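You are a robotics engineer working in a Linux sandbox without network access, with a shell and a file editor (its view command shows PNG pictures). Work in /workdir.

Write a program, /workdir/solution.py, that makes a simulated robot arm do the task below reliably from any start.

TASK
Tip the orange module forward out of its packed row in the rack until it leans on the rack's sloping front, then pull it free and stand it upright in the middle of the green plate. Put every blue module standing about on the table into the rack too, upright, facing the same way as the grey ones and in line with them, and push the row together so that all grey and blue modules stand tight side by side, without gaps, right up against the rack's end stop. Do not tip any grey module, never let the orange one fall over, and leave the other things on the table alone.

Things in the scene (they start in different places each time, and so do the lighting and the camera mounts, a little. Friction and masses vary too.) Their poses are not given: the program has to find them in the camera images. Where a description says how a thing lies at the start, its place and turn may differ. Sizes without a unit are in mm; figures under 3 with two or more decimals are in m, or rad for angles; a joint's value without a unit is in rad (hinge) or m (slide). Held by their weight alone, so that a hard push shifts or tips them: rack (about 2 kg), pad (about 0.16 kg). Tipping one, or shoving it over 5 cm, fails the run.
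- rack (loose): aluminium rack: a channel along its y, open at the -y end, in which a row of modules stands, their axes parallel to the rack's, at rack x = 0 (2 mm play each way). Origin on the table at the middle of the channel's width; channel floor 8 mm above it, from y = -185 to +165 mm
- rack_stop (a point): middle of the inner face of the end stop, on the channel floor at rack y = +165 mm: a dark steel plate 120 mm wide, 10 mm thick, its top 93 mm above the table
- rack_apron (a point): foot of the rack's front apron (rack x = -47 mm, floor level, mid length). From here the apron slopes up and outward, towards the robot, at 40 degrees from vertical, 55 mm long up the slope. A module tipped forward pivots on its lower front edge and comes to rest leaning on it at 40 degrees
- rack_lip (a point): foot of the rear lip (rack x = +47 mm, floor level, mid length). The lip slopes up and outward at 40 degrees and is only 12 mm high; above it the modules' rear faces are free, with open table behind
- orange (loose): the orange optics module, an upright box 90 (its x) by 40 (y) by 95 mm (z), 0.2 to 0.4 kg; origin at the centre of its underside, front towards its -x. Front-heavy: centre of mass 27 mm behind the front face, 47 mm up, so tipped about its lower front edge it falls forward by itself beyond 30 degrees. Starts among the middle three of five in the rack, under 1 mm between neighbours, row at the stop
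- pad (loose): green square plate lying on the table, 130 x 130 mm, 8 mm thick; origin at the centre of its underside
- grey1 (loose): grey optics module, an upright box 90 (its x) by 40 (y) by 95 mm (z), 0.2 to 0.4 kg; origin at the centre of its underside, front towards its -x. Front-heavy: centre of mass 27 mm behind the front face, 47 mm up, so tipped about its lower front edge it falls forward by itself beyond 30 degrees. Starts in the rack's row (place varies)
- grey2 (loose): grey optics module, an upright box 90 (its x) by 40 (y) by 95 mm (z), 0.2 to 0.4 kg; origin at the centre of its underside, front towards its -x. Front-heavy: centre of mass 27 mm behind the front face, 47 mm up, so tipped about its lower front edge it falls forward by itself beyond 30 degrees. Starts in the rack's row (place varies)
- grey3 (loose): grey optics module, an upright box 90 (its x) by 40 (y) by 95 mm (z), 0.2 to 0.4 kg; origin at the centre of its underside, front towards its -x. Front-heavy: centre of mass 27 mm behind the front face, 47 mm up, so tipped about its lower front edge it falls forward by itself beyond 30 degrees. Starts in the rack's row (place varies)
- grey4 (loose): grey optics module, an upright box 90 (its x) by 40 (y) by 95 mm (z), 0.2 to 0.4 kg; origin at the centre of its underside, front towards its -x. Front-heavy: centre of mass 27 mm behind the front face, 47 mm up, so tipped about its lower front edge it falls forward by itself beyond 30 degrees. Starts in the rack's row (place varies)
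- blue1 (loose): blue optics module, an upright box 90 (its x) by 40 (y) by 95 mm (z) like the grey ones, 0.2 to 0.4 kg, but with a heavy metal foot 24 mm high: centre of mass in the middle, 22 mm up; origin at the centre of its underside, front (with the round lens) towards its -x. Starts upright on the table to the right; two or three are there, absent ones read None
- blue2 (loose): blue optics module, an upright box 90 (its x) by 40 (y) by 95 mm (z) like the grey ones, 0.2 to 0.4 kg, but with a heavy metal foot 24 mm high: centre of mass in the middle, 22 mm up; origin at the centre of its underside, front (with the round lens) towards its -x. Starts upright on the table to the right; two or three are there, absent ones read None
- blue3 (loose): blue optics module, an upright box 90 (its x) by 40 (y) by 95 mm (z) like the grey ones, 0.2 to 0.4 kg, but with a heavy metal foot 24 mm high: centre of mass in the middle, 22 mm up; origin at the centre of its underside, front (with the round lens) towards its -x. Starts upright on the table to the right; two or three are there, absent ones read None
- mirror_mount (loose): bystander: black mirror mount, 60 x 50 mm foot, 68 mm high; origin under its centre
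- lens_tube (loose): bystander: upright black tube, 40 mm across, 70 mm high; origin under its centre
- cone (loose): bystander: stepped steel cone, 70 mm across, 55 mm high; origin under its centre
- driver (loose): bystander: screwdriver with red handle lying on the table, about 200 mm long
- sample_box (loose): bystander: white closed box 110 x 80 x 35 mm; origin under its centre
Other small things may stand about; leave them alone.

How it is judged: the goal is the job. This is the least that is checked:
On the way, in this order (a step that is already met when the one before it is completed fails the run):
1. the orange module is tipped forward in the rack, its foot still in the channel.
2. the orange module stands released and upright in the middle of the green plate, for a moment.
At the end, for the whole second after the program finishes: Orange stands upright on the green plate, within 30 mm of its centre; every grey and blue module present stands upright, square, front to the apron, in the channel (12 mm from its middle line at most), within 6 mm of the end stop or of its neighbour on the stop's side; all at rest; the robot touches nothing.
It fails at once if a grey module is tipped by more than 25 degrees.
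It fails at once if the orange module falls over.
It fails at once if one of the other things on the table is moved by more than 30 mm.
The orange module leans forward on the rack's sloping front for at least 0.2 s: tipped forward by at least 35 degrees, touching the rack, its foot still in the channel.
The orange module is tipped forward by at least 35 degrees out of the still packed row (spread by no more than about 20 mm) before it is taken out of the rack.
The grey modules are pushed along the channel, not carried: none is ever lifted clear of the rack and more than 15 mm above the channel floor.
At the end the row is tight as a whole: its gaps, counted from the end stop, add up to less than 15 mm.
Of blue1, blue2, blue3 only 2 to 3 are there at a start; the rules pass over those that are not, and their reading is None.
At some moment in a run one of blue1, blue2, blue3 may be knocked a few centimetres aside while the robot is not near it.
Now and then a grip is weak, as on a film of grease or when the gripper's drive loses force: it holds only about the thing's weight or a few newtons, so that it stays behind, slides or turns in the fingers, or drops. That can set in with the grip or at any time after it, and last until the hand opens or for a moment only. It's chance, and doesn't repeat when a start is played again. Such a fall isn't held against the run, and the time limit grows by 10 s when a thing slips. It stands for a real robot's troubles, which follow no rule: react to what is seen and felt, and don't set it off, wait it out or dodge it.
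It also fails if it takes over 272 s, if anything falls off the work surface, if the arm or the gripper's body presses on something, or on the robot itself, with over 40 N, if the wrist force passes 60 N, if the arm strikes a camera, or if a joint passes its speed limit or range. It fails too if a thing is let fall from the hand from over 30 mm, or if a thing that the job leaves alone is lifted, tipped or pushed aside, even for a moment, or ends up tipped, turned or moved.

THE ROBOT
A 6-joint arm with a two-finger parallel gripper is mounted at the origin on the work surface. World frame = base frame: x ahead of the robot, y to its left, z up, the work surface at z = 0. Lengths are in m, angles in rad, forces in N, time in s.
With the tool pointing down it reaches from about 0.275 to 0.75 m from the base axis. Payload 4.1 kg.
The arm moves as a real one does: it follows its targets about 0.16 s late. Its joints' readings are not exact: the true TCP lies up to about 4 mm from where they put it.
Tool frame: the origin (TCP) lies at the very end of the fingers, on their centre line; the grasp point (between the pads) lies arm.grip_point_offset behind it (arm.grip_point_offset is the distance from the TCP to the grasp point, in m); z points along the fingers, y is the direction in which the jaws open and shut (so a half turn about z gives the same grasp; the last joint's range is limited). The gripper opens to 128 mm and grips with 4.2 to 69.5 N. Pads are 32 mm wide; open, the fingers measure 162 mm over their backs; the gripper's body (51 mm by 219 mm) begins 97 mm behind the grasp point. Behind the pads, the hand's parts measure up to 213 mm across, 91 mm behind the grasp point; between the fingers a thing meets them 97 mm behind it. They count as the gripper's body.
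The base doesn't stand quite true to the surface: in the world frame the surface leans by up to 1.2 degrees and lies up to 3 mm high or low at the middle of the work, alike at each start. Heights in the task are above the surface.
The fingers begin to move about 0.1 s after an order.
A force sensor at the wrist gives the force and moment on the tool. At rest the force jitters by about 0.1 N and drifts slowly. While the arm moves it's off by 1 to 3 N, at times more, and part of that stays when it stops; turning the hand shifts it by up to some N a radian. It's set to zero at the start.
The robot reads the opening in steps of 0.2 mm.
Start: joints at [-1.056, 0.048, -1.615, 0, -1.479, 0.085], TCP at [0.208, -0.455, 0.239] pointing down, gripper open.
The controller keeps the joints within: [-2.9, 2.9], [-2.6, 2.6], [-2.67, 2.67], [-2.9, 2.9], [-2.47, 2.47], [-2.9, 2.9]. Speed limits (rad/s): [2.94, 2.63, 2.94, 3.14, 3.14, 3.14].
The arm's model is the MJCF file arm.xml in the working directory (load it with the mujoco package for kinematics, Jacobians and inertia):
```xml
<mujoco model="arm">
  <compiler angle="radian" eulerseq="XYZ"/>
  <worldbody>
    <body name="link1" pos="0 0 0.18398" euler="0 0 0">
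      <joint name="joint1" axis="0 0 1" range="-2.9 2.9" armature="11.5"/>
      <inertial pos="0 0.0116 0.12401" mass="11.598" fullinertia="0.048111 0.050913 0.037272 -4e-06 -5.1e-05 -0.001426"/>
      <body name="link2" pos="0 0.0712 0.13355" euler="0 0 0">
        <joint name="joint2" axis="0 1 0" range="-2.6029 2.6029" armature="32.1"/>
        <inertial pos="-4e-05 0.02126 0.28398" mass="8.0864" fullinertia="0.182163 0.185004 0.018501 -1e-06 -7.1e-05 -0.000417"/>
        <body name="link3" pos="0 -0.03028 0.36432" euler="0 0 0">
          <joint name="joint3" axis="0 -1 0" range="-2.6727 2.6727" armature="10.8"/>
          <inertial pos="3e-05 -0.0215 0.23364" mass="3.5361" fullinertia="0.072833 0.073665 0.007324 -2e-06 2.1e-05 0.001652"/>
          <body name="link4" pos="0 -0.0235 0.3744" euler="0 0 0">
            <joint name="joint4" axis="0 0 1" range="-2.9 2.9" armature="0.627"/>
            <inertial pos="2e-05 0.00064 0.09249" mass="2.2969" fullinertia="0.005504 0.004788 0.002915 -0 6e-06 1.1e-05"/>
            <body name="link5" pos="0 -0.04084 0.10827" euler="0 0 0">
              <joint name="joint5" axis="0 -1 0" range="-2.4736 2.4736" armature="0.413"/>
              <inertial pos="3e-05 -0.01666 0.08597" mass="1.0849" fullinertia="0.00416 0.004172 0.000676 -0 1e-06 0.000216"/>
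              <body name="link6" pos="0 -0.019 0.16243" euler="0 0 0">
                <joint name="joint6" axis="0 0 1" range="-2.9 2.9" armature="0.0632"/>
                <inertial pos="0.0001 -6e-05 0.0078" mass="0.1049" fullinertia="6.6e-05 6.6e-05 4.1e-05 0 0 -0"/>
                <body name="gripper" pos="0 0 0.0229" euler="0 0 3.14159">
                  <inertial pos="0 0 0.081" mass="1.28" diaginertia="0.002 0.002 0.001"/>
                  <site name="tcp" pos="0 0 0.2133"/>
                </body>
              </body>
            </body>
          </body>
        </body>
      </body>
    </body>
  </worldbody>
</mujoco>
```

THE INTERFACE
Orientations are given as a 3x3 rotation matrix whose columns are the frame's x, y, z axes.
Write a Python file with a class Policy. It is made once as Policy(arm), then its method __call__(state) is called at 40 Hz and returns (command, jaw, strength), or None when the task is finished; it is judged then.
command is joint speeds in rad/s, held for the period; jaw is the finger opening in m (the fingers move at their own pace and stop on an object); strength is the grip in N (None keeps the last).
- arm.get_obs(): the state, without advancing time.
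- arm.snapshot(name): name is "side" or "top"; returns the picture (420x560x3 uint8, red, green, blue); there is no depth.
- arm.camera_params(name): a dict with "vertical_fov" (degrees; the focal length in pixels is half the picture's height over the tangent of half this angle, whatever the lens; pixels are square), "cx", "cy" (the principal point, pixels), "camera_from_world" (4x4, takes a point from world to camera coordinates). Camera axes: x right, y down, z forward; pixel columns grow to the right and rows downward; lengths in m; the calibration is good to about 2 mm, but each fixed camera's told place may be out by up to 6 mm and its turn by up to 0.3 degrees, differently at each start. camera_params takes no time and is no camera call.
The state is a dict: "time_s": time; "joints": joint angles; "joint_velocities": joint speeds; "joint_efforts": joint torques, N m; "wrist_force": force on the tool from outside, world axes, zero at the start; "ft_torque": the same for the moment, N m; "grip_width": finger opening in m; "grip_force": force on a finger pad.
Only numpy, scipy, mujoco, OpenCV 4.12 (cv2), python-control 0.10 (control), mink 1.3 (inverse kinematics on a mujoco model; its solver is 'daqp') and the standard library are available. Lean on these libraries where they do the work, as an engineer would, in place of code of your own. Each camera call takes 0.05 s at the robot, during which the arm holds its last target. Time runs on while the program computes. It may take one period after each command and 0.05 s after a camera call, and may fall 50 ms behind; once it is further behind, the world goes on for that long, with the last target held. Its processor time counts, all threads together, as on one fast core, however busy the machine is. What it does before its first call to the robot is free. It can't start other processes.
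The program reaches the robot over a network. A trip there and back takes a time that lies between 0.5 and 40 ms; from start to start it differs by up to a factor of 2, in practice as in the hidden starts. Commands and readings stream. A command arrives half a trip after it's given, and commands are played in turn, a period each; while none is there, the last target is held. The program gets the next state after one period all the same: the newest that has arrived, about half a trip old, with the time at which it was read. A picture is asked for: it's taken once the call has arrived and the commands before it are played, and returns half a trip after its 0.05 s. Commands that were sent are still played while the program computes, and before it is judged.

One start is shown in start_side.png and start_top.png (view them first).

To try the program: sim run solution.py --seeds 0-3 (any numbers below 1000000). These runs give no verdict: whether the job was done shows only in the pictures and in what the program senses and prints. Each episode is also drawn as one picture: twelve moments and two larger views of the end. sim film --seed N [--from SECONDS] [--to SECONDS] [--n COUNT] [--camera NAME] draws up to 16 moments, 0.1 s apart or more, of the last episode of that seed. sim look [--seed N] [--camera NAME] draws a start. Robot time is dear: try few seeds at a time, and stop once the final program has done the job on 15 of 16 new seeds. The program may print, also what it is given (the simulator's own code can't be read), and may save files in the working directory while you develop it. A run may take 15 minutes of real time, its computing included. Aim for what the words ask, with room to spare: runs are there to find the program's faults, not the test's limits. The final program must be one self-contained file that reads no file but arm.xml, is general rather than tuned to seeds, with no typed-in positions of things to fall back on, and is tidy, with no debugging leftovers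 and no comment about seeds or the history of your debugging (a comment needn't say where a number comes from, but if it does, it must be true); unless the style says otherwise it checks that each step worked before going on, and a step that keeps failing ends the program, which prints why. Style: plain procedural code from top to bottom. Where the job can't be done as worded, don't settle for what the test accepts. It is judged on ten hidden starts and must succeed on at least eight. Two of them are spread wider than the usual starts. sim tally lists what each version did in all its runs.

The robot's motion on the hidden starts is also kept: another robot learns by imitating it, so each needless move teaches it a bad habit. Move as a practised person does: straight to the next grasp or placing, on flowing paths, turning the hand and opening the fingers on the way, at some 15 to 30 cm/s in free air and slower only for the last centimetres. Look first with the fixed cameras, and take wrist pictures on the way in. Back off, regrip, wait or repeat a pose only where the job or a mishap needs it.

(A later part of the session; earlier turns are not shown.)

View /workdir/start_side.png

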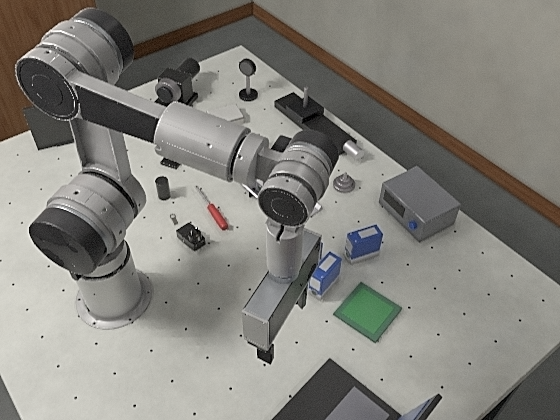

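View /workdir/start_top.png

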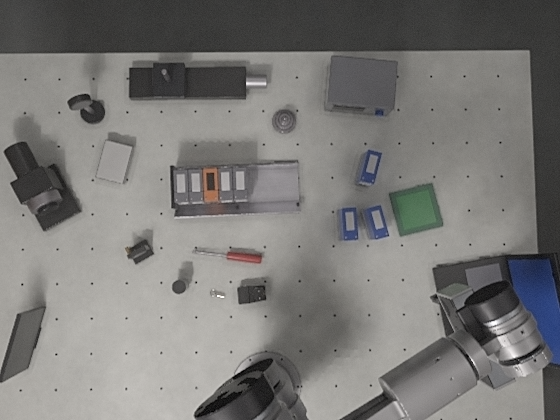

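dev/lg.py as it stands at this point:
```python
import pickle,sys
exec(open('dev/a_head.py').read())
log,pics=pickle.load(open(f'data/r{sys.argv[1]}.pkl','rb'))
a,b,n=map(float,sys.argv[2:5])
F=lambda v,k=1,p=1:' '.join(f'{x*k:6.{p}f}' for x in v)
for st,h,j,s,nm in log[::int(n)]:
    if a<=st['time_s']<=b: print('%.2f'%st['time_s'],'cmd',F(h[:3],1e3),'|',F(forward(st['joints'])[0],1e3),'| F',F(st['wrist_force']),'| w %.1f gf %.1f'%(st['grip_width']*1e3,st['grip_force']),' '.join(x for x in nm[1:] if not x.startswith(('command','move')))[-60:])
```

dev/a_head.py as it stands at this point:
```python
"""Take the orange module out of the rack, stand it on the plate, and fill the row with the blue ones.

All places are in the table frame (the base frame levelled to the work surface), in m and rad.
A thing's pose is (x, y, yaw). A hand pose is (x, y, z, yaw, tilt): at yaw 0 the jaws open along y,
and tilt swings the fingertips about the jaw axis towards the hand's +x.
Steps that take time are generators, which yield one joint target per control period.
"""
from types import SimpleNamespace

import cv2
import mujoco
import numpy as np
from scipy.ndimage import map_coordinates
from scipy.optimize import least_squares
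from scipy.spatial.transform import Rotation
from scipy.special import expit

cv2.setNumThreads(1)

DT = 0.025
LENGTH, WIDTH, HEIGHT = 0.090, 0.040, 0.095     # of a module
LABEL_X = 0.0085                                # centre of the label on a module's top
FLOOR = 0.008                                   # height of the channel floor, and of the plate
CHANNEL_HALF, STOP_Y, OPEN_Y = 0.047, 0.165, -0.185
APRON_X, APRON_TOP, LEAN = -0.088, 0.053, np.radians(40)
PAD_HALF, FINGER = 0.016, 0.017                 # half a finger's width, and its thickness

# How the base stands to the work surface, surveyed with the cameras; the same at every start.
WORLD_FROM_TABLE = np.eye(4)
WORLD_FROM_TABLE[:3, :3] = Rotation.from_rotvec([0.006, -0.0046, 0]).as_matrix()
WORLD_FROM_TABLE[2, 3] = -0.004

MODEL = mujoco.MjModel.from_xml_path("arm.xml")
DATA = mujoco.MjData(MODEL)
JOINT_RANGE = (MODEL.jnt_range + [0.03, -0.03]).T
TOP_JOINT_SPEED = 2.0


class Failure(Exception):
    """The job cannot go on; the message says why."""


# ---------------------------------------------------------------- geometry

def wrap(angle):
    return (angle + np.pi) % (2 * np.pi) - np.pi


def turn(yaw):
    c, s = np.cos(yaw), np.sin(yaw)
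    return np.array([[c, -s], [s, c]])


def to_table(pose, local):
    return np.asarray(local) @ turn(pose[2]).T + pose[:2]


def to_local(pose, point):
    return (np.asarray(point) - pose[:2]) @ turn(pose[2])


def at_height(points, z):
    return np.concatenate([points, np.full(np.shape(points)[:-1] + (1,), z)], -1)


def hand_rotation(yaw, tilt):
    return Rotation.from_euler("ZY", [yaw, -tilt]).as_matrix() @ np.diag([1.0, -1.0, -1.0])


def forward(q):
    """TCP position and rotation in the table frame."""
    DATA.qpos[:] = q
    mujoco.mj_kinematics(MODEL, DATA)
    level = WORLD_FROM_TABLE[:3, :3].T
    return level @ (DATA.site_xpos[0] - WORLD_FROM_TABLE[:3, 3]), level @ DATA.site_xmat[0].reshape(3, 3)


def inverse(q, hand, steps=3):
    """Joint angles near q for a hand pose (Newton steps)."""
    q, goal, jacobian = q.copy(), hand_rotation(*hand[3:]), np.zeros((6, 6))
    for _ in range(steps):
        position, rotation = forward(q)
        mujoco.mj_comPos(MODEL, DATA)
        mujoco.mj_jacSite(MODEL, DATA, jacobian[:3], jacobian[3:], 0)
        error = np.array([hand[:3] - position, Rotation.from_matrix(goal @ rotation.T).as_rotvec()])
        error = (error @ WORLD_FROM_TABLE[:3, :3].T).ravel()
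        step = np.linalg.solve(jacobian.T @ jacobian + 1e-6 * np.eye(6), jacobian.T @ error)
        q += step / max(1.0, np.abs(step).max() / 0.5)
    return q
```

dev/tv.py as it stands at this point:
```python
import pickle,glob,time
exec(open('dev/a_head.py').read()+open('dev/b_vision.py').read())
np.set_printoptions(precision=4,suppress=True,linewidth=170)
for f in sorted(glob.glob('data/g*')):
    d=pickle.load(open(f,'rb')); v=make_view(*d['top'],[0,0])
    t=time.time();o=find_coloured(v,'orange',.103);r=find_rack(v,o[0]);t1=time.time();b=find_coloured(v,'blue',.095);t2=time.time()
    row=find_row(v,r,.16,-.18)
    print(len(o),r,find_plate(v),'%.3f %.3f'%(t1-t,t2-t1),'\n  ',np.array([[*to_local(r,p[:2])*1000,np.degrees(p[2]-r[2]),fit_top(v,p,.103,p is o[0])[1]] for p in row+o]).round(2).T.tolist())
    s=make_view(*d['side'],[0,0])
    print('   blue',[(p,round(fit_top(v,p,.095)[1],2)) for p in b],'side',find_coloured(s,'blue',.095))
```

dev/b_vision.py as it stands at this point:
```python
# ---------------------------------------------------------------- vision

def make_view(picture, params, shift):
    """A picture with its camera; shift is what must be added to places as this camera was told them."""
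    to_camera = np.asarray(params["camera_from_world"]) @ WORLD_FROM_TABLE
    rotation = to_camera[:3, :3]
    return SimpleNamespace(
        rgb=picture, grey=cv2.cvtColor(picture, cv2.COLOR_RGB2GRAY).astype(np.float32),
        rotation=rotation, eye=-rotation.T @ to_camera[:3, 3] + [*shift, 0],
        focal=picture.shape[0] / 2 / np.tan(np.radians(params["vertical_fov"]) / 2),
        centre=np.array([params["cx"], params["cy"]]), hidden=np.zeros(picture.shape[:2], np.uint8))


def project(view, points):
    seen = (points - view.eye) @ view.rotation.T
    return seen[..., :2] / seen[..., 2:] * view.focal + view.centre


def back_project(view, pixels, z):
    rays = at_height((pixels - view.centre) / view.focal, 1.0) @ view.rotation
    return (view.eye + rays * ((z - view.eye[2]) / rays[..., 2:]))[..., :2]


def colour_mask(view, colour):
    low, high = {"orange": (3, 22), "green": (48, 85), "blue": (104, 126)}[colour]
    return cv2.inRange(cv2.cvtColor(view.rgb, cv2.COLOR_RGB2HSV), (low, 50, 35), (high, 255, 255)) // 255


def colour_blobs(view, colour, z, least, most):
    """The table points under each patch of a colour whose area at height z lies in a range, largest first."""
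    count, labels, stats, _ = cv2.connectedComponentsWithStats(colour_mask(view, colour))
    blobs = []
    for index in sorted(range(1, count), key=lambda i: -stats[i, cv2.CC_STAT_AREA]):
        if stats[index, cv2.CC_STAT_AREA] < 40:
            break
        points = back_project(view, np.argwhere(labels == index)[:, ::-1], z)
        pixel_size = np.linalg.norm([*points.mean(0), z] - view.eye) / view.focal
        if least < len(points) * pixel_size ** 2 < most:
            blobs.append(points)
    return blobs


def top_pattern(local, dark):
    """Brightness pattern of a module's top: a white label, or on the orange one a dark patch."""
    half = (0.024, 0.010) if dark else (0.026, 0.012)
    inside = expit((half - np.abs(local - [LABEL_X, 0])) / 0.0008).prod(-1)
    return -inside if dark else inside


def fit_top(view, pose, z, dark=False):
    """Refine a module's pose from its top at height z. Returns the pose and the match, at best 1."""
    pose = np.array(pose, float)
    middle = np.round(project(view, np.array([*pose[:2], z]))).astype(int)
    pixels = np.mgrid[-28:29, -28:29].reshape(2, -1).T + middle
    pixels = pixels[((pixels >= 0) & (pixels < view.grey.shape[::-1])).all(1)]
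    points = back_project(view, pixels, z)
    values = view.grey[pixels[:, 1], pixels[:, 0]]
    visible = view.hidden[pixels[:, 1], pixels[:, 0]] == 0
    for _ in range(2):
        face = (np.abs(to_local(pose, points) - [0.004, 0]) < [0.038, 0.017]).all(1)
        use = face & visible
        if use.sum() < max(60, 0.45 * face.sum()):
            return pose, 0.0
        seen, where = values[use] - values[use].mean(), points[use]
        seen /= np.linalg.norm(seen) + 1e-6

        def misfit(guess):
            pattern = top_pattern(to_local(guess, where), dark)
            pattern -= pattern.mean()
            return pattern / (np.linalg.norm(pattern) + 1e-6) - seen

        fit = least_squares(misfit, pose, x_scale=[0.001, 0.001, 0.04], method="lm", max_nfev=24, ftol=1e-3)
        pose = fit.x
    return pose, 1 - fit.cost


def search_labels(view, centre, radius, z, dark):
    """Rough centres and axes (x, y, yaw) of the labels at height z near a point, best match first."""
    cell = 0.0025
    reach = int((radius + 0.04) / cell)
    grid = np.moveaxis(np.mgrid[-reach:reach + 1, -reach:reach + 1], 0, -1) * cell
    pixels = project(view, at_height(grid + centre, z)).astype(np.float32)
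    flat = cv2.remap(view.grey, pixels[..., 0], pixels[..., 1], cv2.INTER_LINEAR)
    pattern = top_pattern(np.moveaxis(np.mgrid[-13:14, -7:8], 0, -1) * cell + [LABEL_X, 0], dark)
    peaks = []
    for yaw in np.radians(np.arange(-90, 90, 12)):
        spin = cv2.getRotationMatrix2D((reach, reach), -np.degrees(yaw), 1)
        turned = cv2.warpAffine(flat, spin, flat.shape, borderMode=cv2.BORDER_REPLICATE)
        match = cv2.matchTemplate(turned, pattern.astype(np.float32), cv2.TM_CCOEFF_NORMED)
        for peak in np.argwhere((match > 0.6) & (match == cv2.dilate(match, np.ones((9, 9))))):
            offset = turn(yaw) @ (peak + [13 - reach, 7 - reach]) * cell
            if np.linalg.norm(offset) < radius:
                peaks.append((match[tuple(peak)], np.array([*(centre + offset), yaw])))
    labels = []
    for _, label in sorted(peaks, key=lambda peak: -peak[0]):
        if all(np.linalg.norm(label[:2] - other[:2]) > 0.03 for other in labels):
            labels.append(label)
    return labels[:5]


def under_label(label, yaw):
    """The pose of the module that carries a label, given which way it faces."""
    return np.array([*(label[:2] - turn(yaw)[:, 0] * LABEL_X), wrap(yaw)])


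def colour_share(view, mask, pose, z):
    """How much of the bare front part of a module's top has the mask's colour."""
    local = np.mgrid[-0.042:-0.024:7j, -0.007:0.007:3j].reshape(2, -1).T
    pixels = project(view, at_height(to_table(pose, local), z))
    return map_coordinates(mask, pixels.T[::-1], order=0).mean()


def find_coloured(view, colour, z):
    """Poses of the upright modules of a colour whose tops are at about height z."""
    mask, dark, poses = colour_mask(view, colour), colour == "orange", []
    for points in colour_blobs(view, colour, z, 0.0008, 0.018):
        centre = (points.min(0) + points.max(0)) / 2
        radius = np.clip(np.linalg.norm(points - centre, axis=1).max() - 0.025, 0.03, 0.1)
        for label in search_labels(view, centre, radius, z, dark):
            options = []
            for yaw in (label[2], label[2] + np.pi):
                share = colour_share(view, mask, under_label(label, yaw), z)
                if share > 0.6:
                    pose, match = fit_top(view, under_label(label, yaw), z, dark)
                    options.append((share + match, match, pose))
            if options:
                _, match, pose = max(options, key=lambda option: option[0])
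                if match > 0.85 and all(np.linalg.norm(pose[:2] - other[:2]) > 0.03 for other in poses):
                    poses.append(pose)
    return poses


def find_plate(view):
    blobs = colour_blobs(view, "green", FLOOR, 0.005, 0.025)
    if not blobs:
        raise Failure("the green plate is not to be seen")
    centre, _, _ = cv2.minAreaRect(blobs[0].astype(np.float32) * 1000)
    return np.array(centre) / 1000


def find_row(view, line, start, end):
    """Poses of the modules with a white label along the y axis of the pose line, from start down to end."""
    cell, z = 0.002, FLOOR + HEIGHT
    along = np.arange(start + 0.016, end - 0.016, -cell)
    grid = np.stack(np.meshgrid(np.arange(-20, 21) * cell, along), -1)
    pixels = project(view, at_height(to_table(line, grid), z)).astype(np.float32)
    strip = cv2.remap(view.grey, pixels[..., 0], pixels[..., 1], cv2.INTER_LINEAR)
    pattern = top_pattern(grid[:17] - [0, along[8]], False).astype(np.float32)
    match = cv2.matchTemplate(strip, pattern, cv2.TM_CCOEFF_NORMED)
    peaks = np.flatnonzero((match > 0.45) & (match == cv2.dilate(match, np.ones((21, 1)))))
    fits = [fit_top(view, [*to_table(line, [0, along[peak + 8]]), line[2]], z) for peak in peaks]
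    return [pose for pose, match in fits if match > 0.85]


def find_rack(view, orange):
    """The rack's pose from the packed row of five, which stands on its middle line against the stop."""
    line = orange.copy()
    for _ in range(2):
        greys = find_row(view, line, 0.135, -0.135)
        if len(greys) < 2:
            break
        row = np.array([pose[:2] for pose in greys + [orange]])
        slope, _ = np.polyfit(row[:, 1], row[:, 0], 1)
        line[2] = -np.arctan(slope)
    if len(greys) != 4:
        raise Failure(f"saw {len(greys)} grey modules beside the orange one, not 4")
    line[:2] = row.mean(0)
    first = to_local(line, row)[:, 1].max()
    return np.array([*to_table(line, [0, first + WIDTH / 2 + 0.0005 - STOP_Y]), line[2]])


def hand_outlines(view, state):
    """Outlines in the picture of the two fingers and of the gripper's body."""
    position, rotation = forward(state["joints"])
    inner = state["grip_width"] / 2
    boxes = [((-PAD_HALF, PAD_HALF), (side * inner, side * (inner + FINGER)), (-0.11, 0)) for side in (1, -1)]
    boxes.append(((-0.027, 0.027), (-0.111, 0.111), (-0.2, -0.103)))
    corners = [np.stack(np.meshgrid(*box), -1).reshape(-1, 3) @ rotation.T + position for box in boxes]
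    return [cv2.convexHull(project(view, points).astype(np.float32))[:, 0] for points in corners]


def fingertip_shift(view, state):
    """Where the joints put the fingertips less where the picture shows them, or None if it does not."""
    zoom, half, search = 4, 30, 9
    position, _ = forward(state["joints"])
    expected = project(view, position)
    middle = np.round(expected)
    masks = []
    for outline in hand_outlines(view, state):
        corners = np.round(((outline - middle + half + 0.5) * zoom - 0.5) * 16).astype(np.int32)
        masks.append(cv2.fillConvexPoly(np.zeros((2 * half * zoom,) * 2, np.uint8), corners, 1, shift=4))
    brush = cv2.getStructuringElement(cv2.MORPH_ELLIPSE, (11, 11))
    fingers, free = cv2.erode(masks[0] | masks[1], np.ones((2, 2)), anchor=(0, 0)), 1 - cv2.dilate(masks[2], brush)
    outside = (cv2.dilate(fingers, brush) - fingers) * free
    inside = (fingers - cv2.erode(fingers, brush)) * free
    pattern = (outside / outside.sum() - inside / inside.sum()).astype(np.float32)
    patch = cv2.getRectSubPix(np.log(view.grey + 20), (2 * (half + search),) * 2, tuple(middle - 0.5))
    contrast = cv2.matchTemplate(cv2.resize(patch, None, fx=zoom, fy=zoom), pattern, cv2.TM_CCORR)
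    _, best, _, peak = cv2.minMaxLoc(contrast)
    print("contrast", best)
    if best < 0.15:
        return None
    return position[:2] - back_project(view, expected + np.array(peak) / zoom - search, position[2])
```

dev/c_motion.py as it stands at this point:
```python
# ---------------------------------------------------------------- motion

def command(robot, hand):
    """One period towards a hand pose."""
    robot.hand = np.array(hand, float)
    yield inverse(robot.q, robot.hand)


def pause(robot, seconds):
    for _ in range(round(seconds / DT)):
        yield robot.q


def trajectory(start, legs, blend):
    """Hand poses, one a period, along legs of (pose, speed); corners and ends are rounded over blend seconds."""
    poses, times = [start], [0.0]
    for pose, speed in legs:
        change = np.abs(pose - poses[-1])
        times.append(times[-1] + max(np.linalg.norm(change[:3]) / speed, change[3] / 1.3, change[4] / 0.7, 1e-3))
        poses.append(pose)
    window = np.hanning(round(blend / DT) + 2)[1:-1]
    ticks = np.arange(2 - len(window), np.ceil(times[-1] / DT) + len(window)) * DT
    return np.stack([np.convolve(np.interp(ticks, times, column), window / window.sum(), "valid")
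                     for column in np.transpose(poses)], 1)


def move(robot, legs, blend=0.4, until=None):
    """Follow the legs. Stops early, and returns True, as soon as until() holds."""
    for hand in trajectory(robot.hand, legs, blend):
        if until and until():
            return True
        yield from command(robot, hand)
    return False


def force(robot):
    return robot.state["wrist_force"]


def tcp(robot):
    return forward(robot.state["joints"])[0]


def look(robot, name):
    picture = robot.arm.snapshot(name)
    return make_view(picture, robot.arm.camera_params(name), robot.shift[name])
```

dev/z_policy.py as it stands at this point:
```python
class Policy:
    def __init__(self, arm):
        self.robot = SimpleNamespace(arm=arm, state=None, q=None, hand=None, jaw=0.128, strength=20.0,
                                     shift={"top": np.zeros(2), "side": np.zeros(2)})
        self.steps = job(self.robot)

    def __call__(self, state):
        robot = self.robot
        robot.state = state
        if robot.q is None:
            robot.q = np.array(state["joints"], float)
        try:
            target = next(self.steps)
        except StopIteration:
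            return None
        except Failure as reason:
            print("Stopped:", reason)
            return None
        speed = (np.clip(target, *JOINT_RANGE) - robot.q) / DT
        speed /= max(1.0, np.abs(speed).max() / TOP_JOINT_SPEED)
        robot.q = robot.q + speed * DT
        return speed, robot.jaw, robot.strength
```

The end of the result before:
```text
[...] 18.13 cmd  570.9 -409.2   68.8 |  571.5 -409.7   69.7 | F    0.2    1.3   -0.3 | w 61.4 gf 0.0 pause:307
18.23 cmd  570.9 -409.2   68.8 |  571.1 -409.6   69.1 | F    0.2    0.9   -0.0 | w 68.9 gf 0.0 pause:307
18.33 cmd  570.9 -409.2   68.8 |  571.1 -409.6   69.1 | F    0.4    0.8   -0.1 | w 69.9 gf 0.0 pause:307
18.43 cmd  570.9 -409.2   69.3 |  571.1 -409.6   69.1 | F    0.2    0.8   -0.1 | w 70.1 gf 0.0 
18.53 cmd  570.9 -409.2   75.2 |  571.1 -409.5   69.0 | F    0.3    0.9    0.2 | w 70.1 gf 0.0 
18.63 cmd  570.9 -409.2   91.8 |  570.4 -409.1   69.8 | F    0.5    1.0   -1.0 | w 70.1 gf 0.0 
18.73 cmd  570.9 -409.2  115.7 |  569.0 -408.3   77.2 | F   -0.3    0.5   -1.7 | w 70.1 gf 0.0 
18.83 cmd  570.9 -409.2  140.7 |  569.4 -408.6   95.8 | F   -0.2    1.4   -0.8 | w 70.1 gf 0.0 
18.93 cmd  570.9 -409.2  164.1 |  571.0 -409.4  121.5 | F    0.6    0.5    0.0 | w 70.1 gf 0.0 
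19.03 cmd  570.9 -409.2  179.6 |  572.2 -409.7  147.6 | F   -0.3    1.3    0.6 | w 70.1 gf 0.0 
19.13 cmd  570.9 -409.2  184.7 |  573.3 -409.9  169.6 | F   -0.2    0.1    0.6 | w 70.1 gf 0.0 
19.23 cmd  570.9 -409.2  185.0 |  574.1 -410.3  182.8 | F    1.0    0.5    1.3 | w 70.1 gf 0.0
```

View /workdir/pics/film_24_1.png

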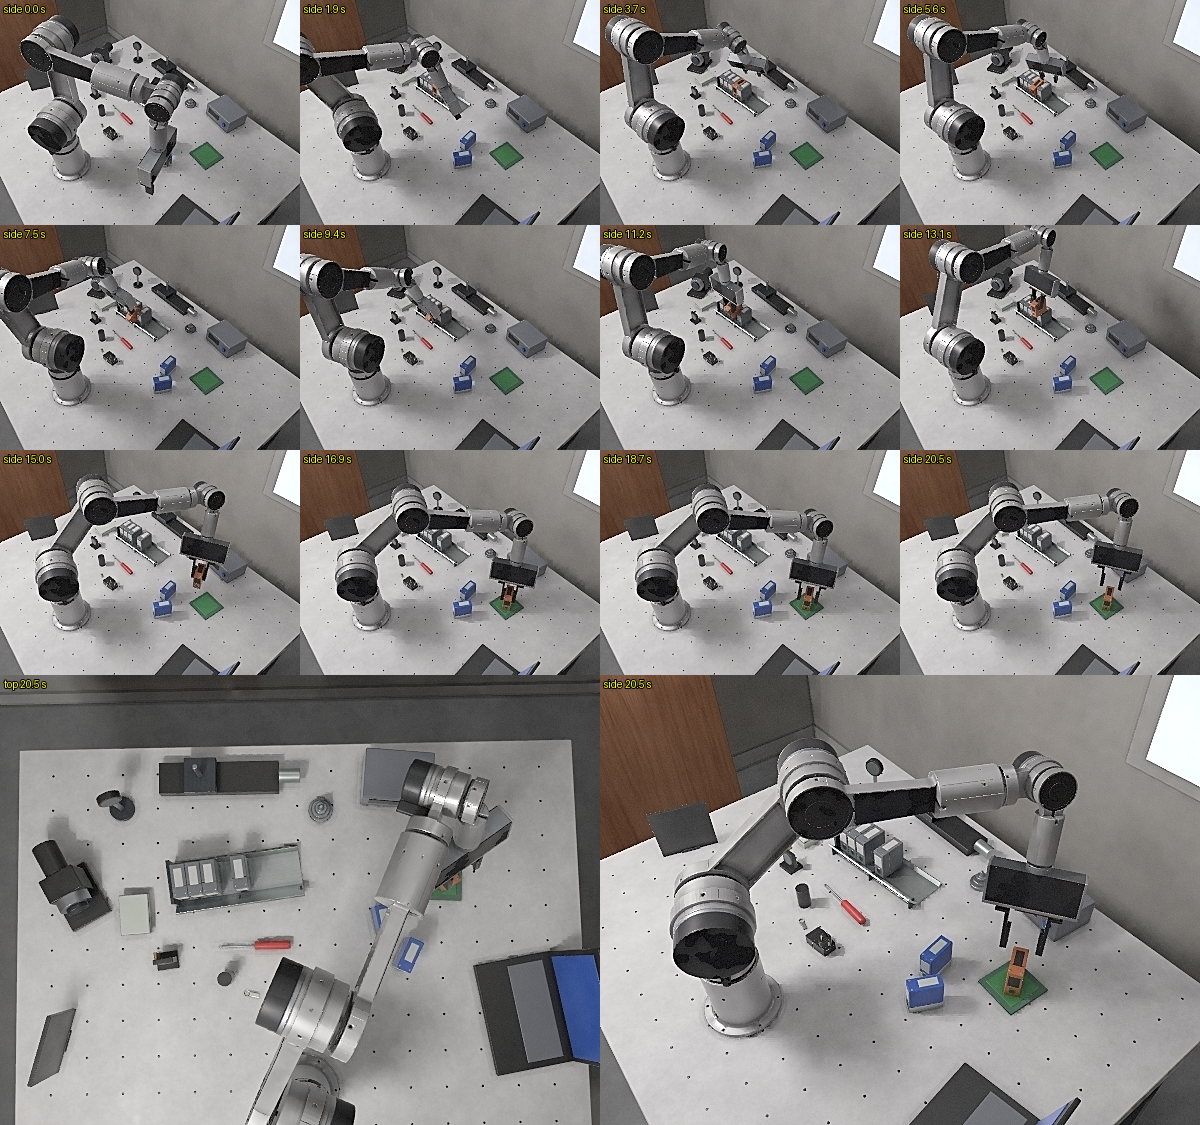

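```bash
cd /workdir; python - <<'E'
s=open('dev/a_head.py').read()
s=s.replace('''CHANNEL_HALF, STOP_Y, OPEN_Y = 0.047, 0.165, -0.185
APRON_X, APRON_TOP, LEAN = -0.088, 0.053, np.radians(40)
PAD_HALF, FINGER = 0.016, 0.017                 # half a finger's width, and its thickness
''','''ROW_TOP = FLOOR + HEIGHT
STOP_Y, OPEN_Y = 0.165, -0.185                  # ends of the channel, in the rack's frame
PIVOT = np.array([-0.047, FLOOR])               # (x, z) of the apron's foot
LEAN = np.radians(40)
GREYS = 4

PAD_HALF, FINGER = 0.016, 0.017                 # half a finger's width, and its thickness
NARROW, WIDE = 0.070, 0.110                     # openings for a module's width and for its length
FIRM, GENTLE = 30.0, 10.0                       # a gentle grip gives way, which softens setting down
GRIP_HEIGHT = 0.052                             # fingertips above the underside of an upright module
CLEAR_Z = 0.135                                 # fingertips at this height pass over every module
FAST = 0.28                                     # speed in free air
TRIES = 4
''')
s=s.replace("from types import","from collections import deque\nfrom types import")
s=s.replace('''def hand_rotation''','''def overlap(a, b):
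    """Whether two rectangles (x, y, yaw, length, width) overlap."""
    a, b = [((r[0] * 1000, r[1] * 1000), (r[3] * 1000, r[4] * 1000), np.degrees(r[2])) for r in (a, b)]
    return cv2.rotatedRectangleIntersection(a, b)[0] != cv2.INTERSECT_NONE


def hand_rotation''')
open('dev/a_head.py','w').write(s)
s=open('dev/b_vision.py').read()
s=s.replace('    print("contrast", best)\n','').replace("best < 0.15","best < 0.25")
s=s.replace("cell, z = 0.002, FLOOR + HEIGHT","cell, z = 0.002, ROW_TOP")
s=s.replace("def hand_outlines(view, state)","def hand_outlines(view)").replace('forward(state["joints"])','forward(view.joints)').replace('state["grip_width"]','view.opening')
s=s.replace("def fingertip_shift(view, state)","def fingertip_shift(view)").replace("hand_outlines(view, state)","hand_outlines(view)")
i=s.index('def find_rack');j=s.index('def hand_outlines')
s=s[:i]+'''def rack_under(row):
    """The rack's pose from modules that stand on its middle line, the first of them at the stop."""
    centres = np.array([pose[:2] for pose in row])
    line = np.array([*centres.mean(0), -np.arctan(np.polyfit(centres[:, 1], centres[:, 0], 1)[0])])
    first = to_local(line, centres)[:, 1].max()
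    return np.array([*to_table(line, [0, first + WIDTH / 2 - STOP_Y]), line[2]])


'''+s[j:]
open('dev/b_vision.py','w').write(s)
E
cat > dev/c_motion.py <<'E'
def look(robot, name):
    """Take a picture, noting where the hand is in it."""
    before = robot.state
    view = make_view(robot.arm.snapshot(name), robot.arm.camera_params(name), robot.shift[name])
    robot.state = robot.arm.get_obs()
    view.joints, view.opening = (before["joints"] + robot.state["joints"]) / 2, robot.state["grip_width"]
    for outline in hand_outlines(view):
        cv2.fillConvexPoly(view.hidden, np.round(outline).astype(np.int32), 1)
    view.hidden = cv2.dilate(view.hidden, np.ones((7, 7)))
    return view


# ---------------------------------------------------------------- motion

def hand_at(pose, local, z, yaw=0.0, tilt=0.0):
    """The hand pose at a place given in a thing's frame."""
    return np.array([*to_table(pose, local), z, pose[2] + yaw, tilt])


def with_z(hand, z):
    return np.array([hand[0], hand[1], z, hand[3], hand[4]])


def trajectory(start, legs, blend=0.45):
    """Hand poses, one a period, along legs of (pose, speed); corners and ends are rounded over blend seconds."""
    poses, times = [start], [0.0]
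    for pose, speed in legs:
        change = np.abs(pose - poses[-1])
        times.append(times[-1] + max(np.linalg.norm(change[:3]) / speed, change[3] / 1.3, change[4] / 0.7, 1e-3))
        poses.append(pose)
    window = np.hanning(round(blend / DT) + 2)[1:-1]
    ticks = np.arange(2 - len(window), np.ceil(times[-1] / DT) + len(window)) * DT
    return np.stack([np.convolve(np.interp(ticks, times, column), window / window.sum(), "valid")
                     for column in np.transpose(poses)], 1)


def follow(robot, path, until=lambda: False):
    """Go along a trajectory. Stops early, and returns True, as soon as until() holds."""
    for hand in path:
        if until():
            return True
        robot.hand_step, robot.hand = hand - robot.hand, hand
        yield inverse(robot.q, hand)
    return False


def move(robot, legs, blend=0.45):
    yield from follow(robot, trajectory(robot.hand, legs, blend))


def brake(robot):
    yield from follow(robot, robot.hand + np.outer(np.cumsum(np.linspace(0.85, 0, 7)), robot.hand_step))


def pause(robot, seconds):
    for _ in range(round(seconds / DT)):
        yield robot.q


def tcp(robot):
    return forward(robot.state["joints"])[0]


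def force_rise(robot):
    """The wrist force less its level over the last half second, which leaves out the sensor's offsets."""
    return robot.forces[-1] - np.median(list(robot.forces)[:-3], axis=0)


def holding(robot, size):
    return abs(robot.state["grip_width"] - size) < 0.005


def await_grip(robot, size):
    """Wait for the closing fingers to stop; True if they then hold something of the given size."""
    widths = deque(maxlen=3)
    for _ in range(round(1.2 / DT)):
        widths.append(robot.state["grip_width"])
        if len(widths) == 3 and np.ptp(widths) < 0.0005 and robot.state["grip_force"] > 0.6 * robot.strength:
            break
        if widths[-1] < size - 0.01:
            break
        yield robot.q
    return holding(robot, size)


def await_release(robot, opening):
    for _ in range(round(1.0 / DT)):
        if robot.state["grip_width"] > opening - 0.008:
            return
        yield robot.q
    raise Failure("the fingers do not open")


def rise(robot, z=CLEAR_Z):
    """The leg that lifts the fingers clear of the modules, if they are not so already."""
    return [(with_z(robot.hand, z), 0.2)] if robot.hand[2] < z - 0.008 else []


def carry(robot, legs, goal, size):
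    """Take the held module along the legs and set it down at the hand pose goal. False if it is lost."""
    legs = legs + [(with_z(goal, goal[2] + 0.008), 0.15), (with_z(goal, goal[2] - 0.006), 0.03)]
    path = trajectory(robot.hand, legs, 0.5)
    last_stretch = np.flatnonzero(np.linalg.norm(path[:, :3] - goal[:3], axis=1) > 0.04).max(initial=0)
    if (yield from follow(robot, path[:last_stretch], lambda: not holding(robot, size))):
        yield from brake(robot)
        return False
    robot.strength = GENTLE
    yield from follow(robot, path[last_stretch:], lambda: not holding(robot, size)
                      or (tcp(robot)[2] < goal[2] + 0.006 and force_rise(robot)[2] > 4))
    return holding(robot, size)


def stand_clear(robot, point):
    """Swing the arm aside so that the top camera sees what is around a point."""
    radius = np.linalg.norm(point)
    bearing = max(np.arctan2(point[1], point[0]) - 0.2 / radius, -1.15)
    aside = np.clip(radius - 0.06, 0.36, 0.52) * turn(bearing)[:, 0]
    yaw = np.clip(robot.hand[3], bearing - 2.5, bearing + 2.5)
    yield from move(robot, rise(robot) + [(np.array([*aside, max(0.16, robot.hand[2]), yaw, 0]), FAST)])
    yield from pause(robot, 0.1)


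E
cat > dev/d_job.py <<'E'
# ---------------------------------------------------------------- keeping track of the scene

def survey(robot):
    """Find the rack, the modules and the plate while the arm is still out of the way."""
    view = look(robot, "top")
    oranges, blues = find_coloured(view, "orange", ROW_TOP), find_coloured(view, "blue", HEIGHT)
    if len(oranges) != 1 or len(blues) not in (2, 3):
        raise Failure(f"saw {len(oranges)} orange and {len(blues)} blue modules")
    greys = find_row(view, oranges[0], 0.135, -0.135)
    if len(greys) != GREYS:
        raise Failure(f"saw {len(greys)} grey modules beside the orange one")
    rack = rack_under(greys + oranges)
    return SimpleNamespace(rack=rack, orange=oranges[0], blues=blues, plate=find_plate(view),
                           last_grey_y=to_local(rack, greys[-1][:2])[1])


def match_top_camera_to_hand(robot, scene):
    """Remove the top camera's and the joints' errors, by seeing the fingertips where the joints say they are."""
    shift = fingertip_shift(look(robot, "top"))
    if shift is None:
        return False
    robot.shift["top"] = robot.shift["top"] + shift
    for place in [scene.rack, scene.orange, scene.plate, *scene.blues]:
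        place[:2] += shift
    return True


def match_side_camera_to_top(robot, scene):
    track_blues(scene, look(robot, "top"))
    seen = find_coloured(look(robot, "side"), "blue", HEIGHT)
    offsets = [blue[:2] - pose[:2] for blue in scene.blues for pose in seen
               if np.linalg.norm(blue[:2] - pose[:2]) < 0.03]
    if offsets:
        robot.shift["side"] = robot.shift["side"] + np.median(offsets, axis=0)


def stands_on_rack(scene, pose):
    x, y = to_local(scene.rack, pose[:2])
    return abs(x) < 0.03 and OPEN_Y < y < STOP_Y


def in_channel(scene, pose):
    x, y = to_local(scene.rack, pose[:2])
    return abs(x) < 0.007 and OPEN_Y + 0.01 < y < STOP_Y and abs(wrap(pose[2] - scene.rack[2])) < 0.12


def base_height(scene, pose):
    on_plate = np.linalg.norm(pose[:2] - scene.plate) < 0.06
    return FLOOR if on_plate or stands_on_rack(scene, pose) else 0.0


def track_blues(scene, view, tolerance=0.0):
    """Update the blue modules that a picture shows further off than the tolerance. Says which ones it shows."""
    shown = []
    for blue in scene.blues:
        pose, match = fit_top(view, blue, base_height(scene, blue) + HEIGHT)
        off = np.linalg.norm(pose[:2] - blue[:2]) + 0.03 * abs(pose[2] - blue[2])
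        shown.append(match > 0.85 and off < 0.008)
        if shown[-1] and off > tolerance:
            blue[:] = pose
    if not all(shown):
        for pose in find_coloured(view, "blue", HEIGHT):
            distances = np.array([np.linalg.norm(pose[:2] - blue[:2]) for blue in scene.blues])
            if all(shown) or (distances[shown] < 0.03).any():
                continue
            index = np.argmin(np.where(shown, np.inf, distances))
            scene.blues[index][:] = fit_top(view, pose, base_height(scene, pose) + HEIGHT)[0]
            shown[index] = True
    return shown


def track_rack(scene, view):
    """Follow the rack if it has been shifted. Returns the modules seen in it, from the stop on."""
    row = find_row(view, scene.rack, STOP_Y + 0.01, OPEN_Y + 0.01)
    if len(row) >= GREYS:
        places = to_local(scene.rack, np.array(row)[:GREYS, :2])
        slid = places[0, 1] + WIDTH / 2 - STOP_Y
        if abs(slid) < 0.025:
            scene.rack[:2] = to_table(scene.rack, [0, slid])
            if np.abs(places[:, 0]).max() > 0.004:
                scene.rack[:] = rack_under(row[:GREYS])
            scene.last_grey_y = to_local(scene.rack, row[GREYS - 1][:2])[1]
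    return row


# ---------------------------------------------------------------- the orange module

def tipping_hand(rack, x, y, z, tilt=np.radians(20)):
    """The hand pose that puts the left finger's lowest corner at a place in the rack's frame.

    The hand is turned so that the other finger trails behind and misses the grey modules.
    """
    hand = hand_at(rack, [x, y], z, np.radians(25), tilt)
    hand[:3] -= hand_rotation(*hand[3:]) @ [-PAD_HALF, -(NARROW / 2 + FINGER), 0]
    return hand


def leaning_grasp(scene):
    """The hand pose for the leaning orange module, over its centre of mass, and the pose above it to come in from."""
    y = to_local(scene.rack, scene.orange[:2])[1] - 0.0005
    x, z = PIVOT + turn(LEAN) @ [0.021, 0.060]
    tilt = np.interp(np.linalg.norm(scene.orange[:2]), [0.42, 0.52], np.radians([10, 22]))
    return (hand_at(scene.rack, [x, y], z, tilt=tilt),
            hand_at(scene.rack, [x - 0.08 * np.tan(tilt), y], z + 0.08, tilt=tilt))


def tip_orange(robot, scene):
    """Hook a finger behind the orange module, tip it past its balance, and go on to straddle it."""
    robot.jaw = NARROW
    for aside in (0.0, -0.05, 0.05):
        y = to_local(scene.rack, scene.orange[:2])[1] + 0.002
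        behind = tipping_hand(scene.rack, 0.065, y + aside, 0.128, np.radians(32))
        yield from move(robot, rise(robot) + [(behind, FAST)], 0.6)
        yield from pause(robot, 0.15)
        if match_top_camera_to_hand(robot, scene):
            break
    else:
        raise Failure("the top camera does not show the fingertips")
    legs = [(tipping_hand(scene.rack, 0.065, y, 0.125, np.radians(32)), 0.15)] if aside else []
    legs.append((tipping_hand(scene.rack, 0.060, y, ROW_TOP - 0.028), 0.12))
    for angle in np.radians(np.arange(0, 36, 5)):
        # At first the finger's slanting flank does the pushing, so its tip stays a little behind the rear face.
        standoff = np.interp(angle, [0, 0.35], [0.007, 0.002])
        x, z = PIVOT + turn(angle) @ [LENGTH + standoff, HEIGHT - 0.020 + 0.01 * angle]
        legs.append((tipping_hand(scene.rack, x, y, z), 0.05 if angle < 0.1 else 0.08))
    grasp, above = leaning_grasp(scene)
    legs += [(tipping_hand(scene.rack, x - 0.005, y, z + 0.026), 0.1), (above, 0.17), (grasp, 0.13)]
    path, level = trajectory(robot.hand, legs, 0.35), robot.forces[-1]
    if (yield from follow(robot, path, lambda: np.linalg.norm(robot.forces[-1] - level) > 15)):
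        yield from move(robot, [(with_z(robot.hand, CLEAR_Z + 0.02), 0.2)], 0.2)
        return False
    return True


def plate_goal(scene, local, height, tilt):
    """The hand pose that stands a module held at (local, height) on the plate, turned to spare the arm's reach."""
    yaw = np.arctan2(scene.plate[1], scene.plate[0]) + 1.35
    return hand_at(np.array([*scene.plate, yaw]), local, FLOOR + height, tilt=tilt)


def pull_orange_to_plate(robot, scene):
    """Grip the leaning module, draw it out of the row, turning it upright on the way, and set it on the plate."""
    robot.jaw, robot.strength = 0.0, FIRM
    match_side_camera_to_top(robot, scene)
    if not (yield from await_grip(robot, WIDTH)):
        return False
    grasp = robot.hand
    goal = plate_goal(scene, [0.021 - LENGTH / 2, 0], 0.060, grasp[4] - LEAN)
    place, high = to_local(scene.rack, grasp[:2]), 0.19
    legs = [(hand_at(scene.rack, place - [0.008, 0], grasp[2] + 0.02, tilt=grasp[4]), 0.06),
            (hand_at(scene.rack, place - [0.006, 0], high, tilt=goal[4]), 0.12), (with_z(goal, high), FAST)]
    return (yield from carry(robot, legs, goal, WIDTH))


def lift_orange_to_plate(robot, scene):
    """Move the orange module from where it stands free and upright to the middle of the plate."""
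    local, high = [0.027 - LENGTH / 2, 0], 0.17
    grasp = hand_at(scene.orange, local, base_height(scene, scene.orange) + GRIP_HEIGHT)
    goal = plate_goal(scene, local, GRIP_HEIGHT, 0.0)
    if any(overlap((*grasp[:2], grasp[3], 0.036, NARROW + 0.04), (*blue, LENGTH, WIDTH)) for blue in scene.blues):
        raise Failure("a blue module leaves no room to grip the orange one")
    choose_hand_turn(robot, grasp, goal)
    robot.jaw = NARROW
    yield from move(robot, rise(robot) + [(with_z(grasp, CLEAR_Z + 0.01), FAST), (grasp, 0.12)])
    robot.jaw, robot.strength = 0.0, FIRM
    if not (yield from await_grip(robot, WIDTH)):
        return False
    return (yield from carry(robot, [(with_z(grasp, high), 0.18), (with_z(goal, high), FAST)], goal, WIDTH))


def orange_leans(scene, view):
    slot = to_local(scene.rack, scene.orange[:2])[1]
    for points in colour_blobs(view, "orange", ROW_TOP, 0.001, 0.01):
        local = to_local(scene.rack, points)
        if abs(np.median(local[:, 1]) - slot) < 0.01 and abs(np.percentile(local[:, 0], 2) + 0.104) < 0.015:
            return True
    return False


def find_orange_again(robot, scene, near):
    """After a mishap, say how the orange module is now: in the row, leaning, or standing free."""
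    robot.jaw = NARROW
    yield from await_release(robot, NARROW)
    for point in (near, scene.plate):
        yield from stand_clear(robot, point)
        view = look(robot, "top")
        track_blues(scene, view)
        for pose in find_coloured(view, "orange", ROW_TOP):
            scene.orange = fit_top(view, pose, base_height(scene, pose) + HEIGHT, dark=True)[0]
            among_greys = to_local(scene.rack, pose[:2])[1] > scene.last_grey_y
            return "in the row" if in_channel(scene, pose) and among_greys else "standing"
        if orange_leans(scene, view):
            return "leaning"
    raise Failure("the orange module is neither upright nor leaning in its place")


def move_orange(robot, scene, status):
    for _ in range(TRIES):
        if status == "standing":
            done = yield from lift_orange_to_plate(robot, scene)
        elif status == "leaning":
            grasp, above = leaning_grasp(scene)
            yield from move(robot, [(above, FAST), (grasp, 0.12)])
            done = yield from pull_orange_to_plate(robot, scene)
        else:
            done = (yield from tip_orange(robot, scene)) and (yield from pull_orange_to_plate(robot, scene))
        if done:
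            robot.jaw = NARROW - 0.008
            yield from await_release(robot, robot.jaw)
            scene.orange = np.array([*scene.plate, robot.hand[3]])
            return
        print("The orange module did not come along; looking for it.")
        status = yield from find_orange_again(robot, scene, tcp(robot)[:2])
    raise Failure("the orange module keeps getting away")


# ---------------------------------------------------------------- the blue modules

def choose_hand_turn(robot, grasp, goal):
    """Of the equal half turns of the hand, give both poses the one that the last joint reaches with least turning."""
    change = wrap(goal[3] - grasp[3])
    bearings = np.array([np.arctan2(hand[1], hand[0]) for hand in (grasp, goal)])
    options = [np.array([0, turned]) + wrap(grasp[3]) + half * np.pi
               for half in range(-2, 3) for turned in (change, change - np.copysign(2 * np.pi, change))]
    grasp[3], goal[3] = min((yaws for yaws in options if np.abs(yaws - bearings).max() < 2.8),
                            key=lambda yaws: abs(yaws[0] - robot.hand[3]) + abs(yaws[1] - yaws[0]))


def blues_in_channel(scene):
    """From the stop on."""
    inside = [blue for blue in scene.blues if in_channel(scene, blue)]
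    return sorted(inside, key=lambda blue: -to_local(scene.rack, blue[:2])[1])


def tight_y(count):
    """Where in the rack the last of so many modules stands when there are no gaps."""
    return STOP_Y - (count - 0.5) * WIDTH


def plan_blue(robot, scene, blue):
    """How to grip a blue module and bring it into the channel.

    It is gripped by its front and rear, which leaves its side free to push the row. Only where
    there is no room for that is it gripped by its sides, to be regripped once in the channel.
    """
    others = [(*pose, LENGTH, WIDTH) for pose in [*scene.blues, scene.orange] if pose is not blue]
    by_ends = not any(overlap((*blue, WIDE + 2 * FINGER + 0.008, WIDTH), other) for other in others)
    by_sides = not any(overlap((*blue, WIDTH, NARROW + 2 * FINGER), other) for other in others)
    size, opening, yaw = (LENGTH, WIDE, np.pi / 2) if by_ends else (WIDTH, NARROW - 0.008, 0.0)
    local = [0, -0.002 if by_ends else 0]
    grasp = hand_at(blue, local, base_height(scene, blue) + GRIP_HEIGHT, yaw)
    ahead = [to_local(scene.rack, pose[:2])[1] for pose in blues_in_channel(scene) if pose is not blue]
    entry = min([scene.last_grey_y, *ahead]) - WIDTH - (0.012 if by_ends else 0.034)
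    goal = hand_at(scene.rack, [0, entry + local[1]], FLOOR + GRIP_HEIGHT, yaw)
    choose_hand_turn(robot, grasp, goal)

    # Low and through the channel's open end, so that a module which slips out has flat ground just below it.
    mouth = np.array([*to_table(scene.rack, [0, OPEN_Y - 0.04]), *goal[2:]])
    route = [grasp, goal] if stands_on_rack(scene, blue) else [grasp, mouth, goal]
    passing = np.concatenate([np.linspace(a, b, 20) for a, b in zip(route, route[1:])])
    blocked = any(overlap((hand[0], hand[1], hand[3] - yaw, LENGTH + 2 * FINGER + 0.012, WIDTH + 0.02), other)
                  for hand in passing[1:] if hand[3] is not None for other in others
                  if to_local(scene.rack, other[:2])[1] < entry or not in_channel(scene, np.array(other[:3])))
    z = GRIP_HEIGHT + (ROW_TOP + 0.02 if blocked else 0.06)
    legs = [(with_z(hand, z), speed) for hand, speed in zip(route, (0.15, 0.25, 0.2))]
    cost = np.linalg.norm(grasp[:2] - mouth[:2]) + blocked + 2 * (not by_ends) + 4 * (not by_ends and not by_sides)
    return SimpleNamespace(blue=blue, grasp=grasp, goal=goal, legs=legs, size=size, opening=opening, cost=cost,
                           possible=by_ends or by_sides)


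def next_blue(robot, scene):
    """The plan for the blue module to deal with next, or None when all stand tight in the row."""
    inside = blues_in_channel(scene)
    if inside and to_local(scene.rack, inside[-1][:2])[1] < tight_y(GREYS + len(inside)) - 0.005:
        return plan_blue(robot, scene, inside[-1])
    plans = [plan_blue(robot, scene, blue) for blue in scene.blues if not in_channel(scene, blue)]
    return min(plans, key=lambda plan: plan.cost, default=None)


def push_row(robot, scene, count):
    """Slide the held module along the channel until it and those ahead of it, count in all, are up against the stop."""
    start, tight = robot.hand, tight_y(count)
    along = np.array([*turn(scene.rack[2])[:, 1], 0, 0, 0])
    here, z = to_local(scene.rack, start[:2])[1], start[2] + 0.003
    legs = [(with_z(start, z), 0.04)]
    legs += [(with_z(start + along * (y - here), z), speed)
             for y, speed in ((tight - 0.008, 0.06), (tight + 0.008, 0.016)) if y > here]
    path, level = trajectory(start, legs, 0.25), robot.forces[-1]

    def arrived():
        near = to_local(scene.rack, tcp(robot)[:2])[1] > tight - 0.009
        return (near and force_rise(robot) @ along[:3] < -6) or (robot.forces[-1] - level) @ along[:3] < -25

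    yield from follow(robot, path[:6])
    robot.strength = FIRM
    yield from follow(robot, path[6:], lambda: arrived() or not holding(robot, LENGTH))
    overrun = (robot.hand[:3] - tcp(robot)) @ along[:3]
    yield from follow(robot, [with_z(robot.hand - along * overrun, z - 0.001)])


def seat_blue(robot, scene, plan):
    """Bring one blue module into the row and push it home. False if it was not where expected or got away."""
    blue, expected = plan.blue, plan.blue.copy()
    index = next(i for i, pose in enumerate(scene.blues) if pose is blue)
    path = trajectory(robot.hand, rise(robot) + [(with_z(plan.grasp, CLEAR_Z), FAST)])
    clear = np.argmax(path[:, 2] > ROW_TOP + 0.02)
    yield from follow(robot, path[:clear])
    robot.jaw = plan.opening
    yield from follow(robot, path[clear:])
    if not track_blues(scene, look(robot, "side"), tolerance=0.006)[index]:
        return False
    again = plan_blue(robot, scene, blue)
    if not np.array_equal(blue, expected) or again.size != plan.size:
        return True
    if not again.possible:
        raise Failure("no room for the fingers around any blue module")

    yield from move(robot, [(again.grasp, 0.16)], 0.35)
    robot.jaw, robot.strength = 0.0, FIRM
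    track_rack(scene, look(robot, "top"))
    plan = plan_blue(robot, scene, blue)
    held = yield from await_grip(robot, plan.size)
    count = GREYS + 1 + sum(pose is not blue for pose in blues_in_channel(scene))
    if held and not in_channel(scene, blue):
        held = yield from carry(robot, plan.legs, plan.goal, plan.size)
    if held and plan.size == LENGTH:
        yield from push_row(robot, scene, count)
        held = holding(robot, LENGTH)
    robot.jaw = plan.opening
    blue[:] = *tcp(robot)[:2], scene.rack[2]
    if held:
        if plan.size == LENGTH:
            blue[:2] = to_table(scene.rack, [0, tight_y(count)])
        if len(blues_in_channel(scene)) < len(scene.blues):
            track_blues(scene, look(robot, "top"))
    yield from await_release(robot, plan.opening)
    return held


def find_blues_again(robot, scene, near):
    for point in (near, scene.plate):
        yield from stand_clear(robot, point)
        view = look(robot, "top")
        row = track_rack(scene, view)
        if all(track_blues(scene, view)):
            return view, row
    raise Failure("a blue module is no longer to be seen standing upright")


# ---------------------------------------------------------------- the job

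def job(robot):
    position, rotation = forward(robot.q)
    robot.hand = np.array([*position, np.arctan2(rotation[1, 0], rotation[0, 0]), 0])
    scene = survey(robot)
    yield from move_orange(robot, scene, "in the row")

    for _ in range(TRIES * len(scene.blues) + 2):
        plan = next_blue(robot, scene)
        if plan:
            if not (yield from seat_blue(robot, scene, plan)):
                print("A blue module is not where it should be; looking for it.")
                yield from find_blues_again(robot, scene, plan.blue[:2].copy())
            continue

        view, row = yield from find_blues_again(robot, scene, blues_in_channel(scene)[-1][:2].copy())
        if next_blue(robot, scene):
            continue
        if len(row) != GREYS + len(scene.blues):
            raise Failure(f"only {len(row)} modules stand square in the rack")
        oranges = find_coloured(view, "orange", ROW_TOP) or find_coloured(look(robot, "side"), "orange", ROW_TOP)
        if oranges and np.linalg.norm(oranges[0][:2] - scene.plate) < 0.02:
            gaps = -np.diff(to_local(scene.rack, np.array(row)[:, :2])[:, 1]) - WIDTH
            print(f"Done: {len(row)} modules in the row, widest gap {1000 * gaps.max():.1f} mm.")
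            return
        status = yield from find_orange_again(robot, scene, scene.plate)
        if np.linalg.norm(scene.orange[:2] - scene.plate) > 0.02:
            yield from move_orange(robot, scene, status)
    raise Failure("the row does not come out tight")


E
python - <<'E'
s=open('/workdir/dev/z_policy.py').read()
s=s.replace('''hand=None, jaw=0.128, strength=20.0,
''','''hand=None, hand_step=np.zeros(5),
                                     jaw=NARROW, strength=FIRM, forces=deque([np.zeros(3)] * 22, 22),
''').replace("        robot.state = state\n","        robot.state = state\n        robot.forces.append(np.asarray(state[\"wrist_force\"]))\n")
open('/workdir/dev/z_policy.py','w').write(s)
E
sed -i 's/ if hand\[3\] is not None for other/ for other/' dev/d_job.py
cat > dev/mk.sh <<'E'
cd /workdir; cat dev/a_head.py dev/b_vision.py dev/c_motion.py dev/d_job.py dev/z_policy.py > solution.py; cat solution.py dev/debug.py > dev/t.py
E
sh dev/mk.sh; sim run dev/t.py --seeds 0-3
```

```text
seed 0: ran (72.23 s, 0.1 s of it while the program computed)
  peaks (forces smoothed over 0.04 s; joint_speed as a share of its limit): {'wrist_N': 13.58, 'joint_speed': 0.43}
  printed:
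    A blue module is not where it should be; looking for it.
    A blue module is not where it should be; looking for it.
    A blue module is not where it should be; looking for it.
    A blue module is not where it should be; looking for it.
    A blue module is not where it should be; looking for it.
    A blue module is not where it should be; looking for it.
    A blue module is not where it should be; looking for it.
    A blue module is not where it should be; looking for it.
    A blue module is not where it should be; looking for it.
    A blue module is not where it should be; looking for it.
    A blue module is not where it should be; looking for it.
    A blue module is not where it should be; looking for it.
    A blue module is not where it should be; looking for it.
    A blue module is not where it should be; looking for it.
    Stopped: the row does not come out tight
    log 34288
seed 1: ran (33.57 s, 0.12 s of it while the program computed)
  peaks (forces smoothed over 0.04 s; joint_speed as a share of its limit): {'wrist_N': 27.5, 'joint_speed': 0.48}
  printed:
    Done: 6 modules in the row, widest gap 0.2 mm.
    log 64861
seed 2: ran (31.55 s, 0.05 s of it while the program computed)
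  peaks (forces smoothed over 0.04 s; joint_speed as a share of its limit): {'wrist_N': 24.9, 'joint_speed': 0.43}
  printed:
    Done: 6 modules in the row, widest gap 0.4 mm.
    log 26985
seed 3: ran (38.7 s, 0.07 s of it while the program computed)
  peaks (forces smoothed over 0.04 s; joint_speed as a share of its limit): {'wrist_N': 30.74, 'joint_speed': 0.46}
  printed:
    Done: 7 modules in the row, widest gap 0.6 mm.
    log 12563
seed 0 drawn, picture: /workdir/pics/film_28_0.png
seed 1 drawn, picture: /workdir/pics/film_28_1.png
seed 2 drawn, picture: /workdir/pics/film_28_2.png
seed 3 drawn, picture: /workdir/pics/film_28_3.png
4 run
```

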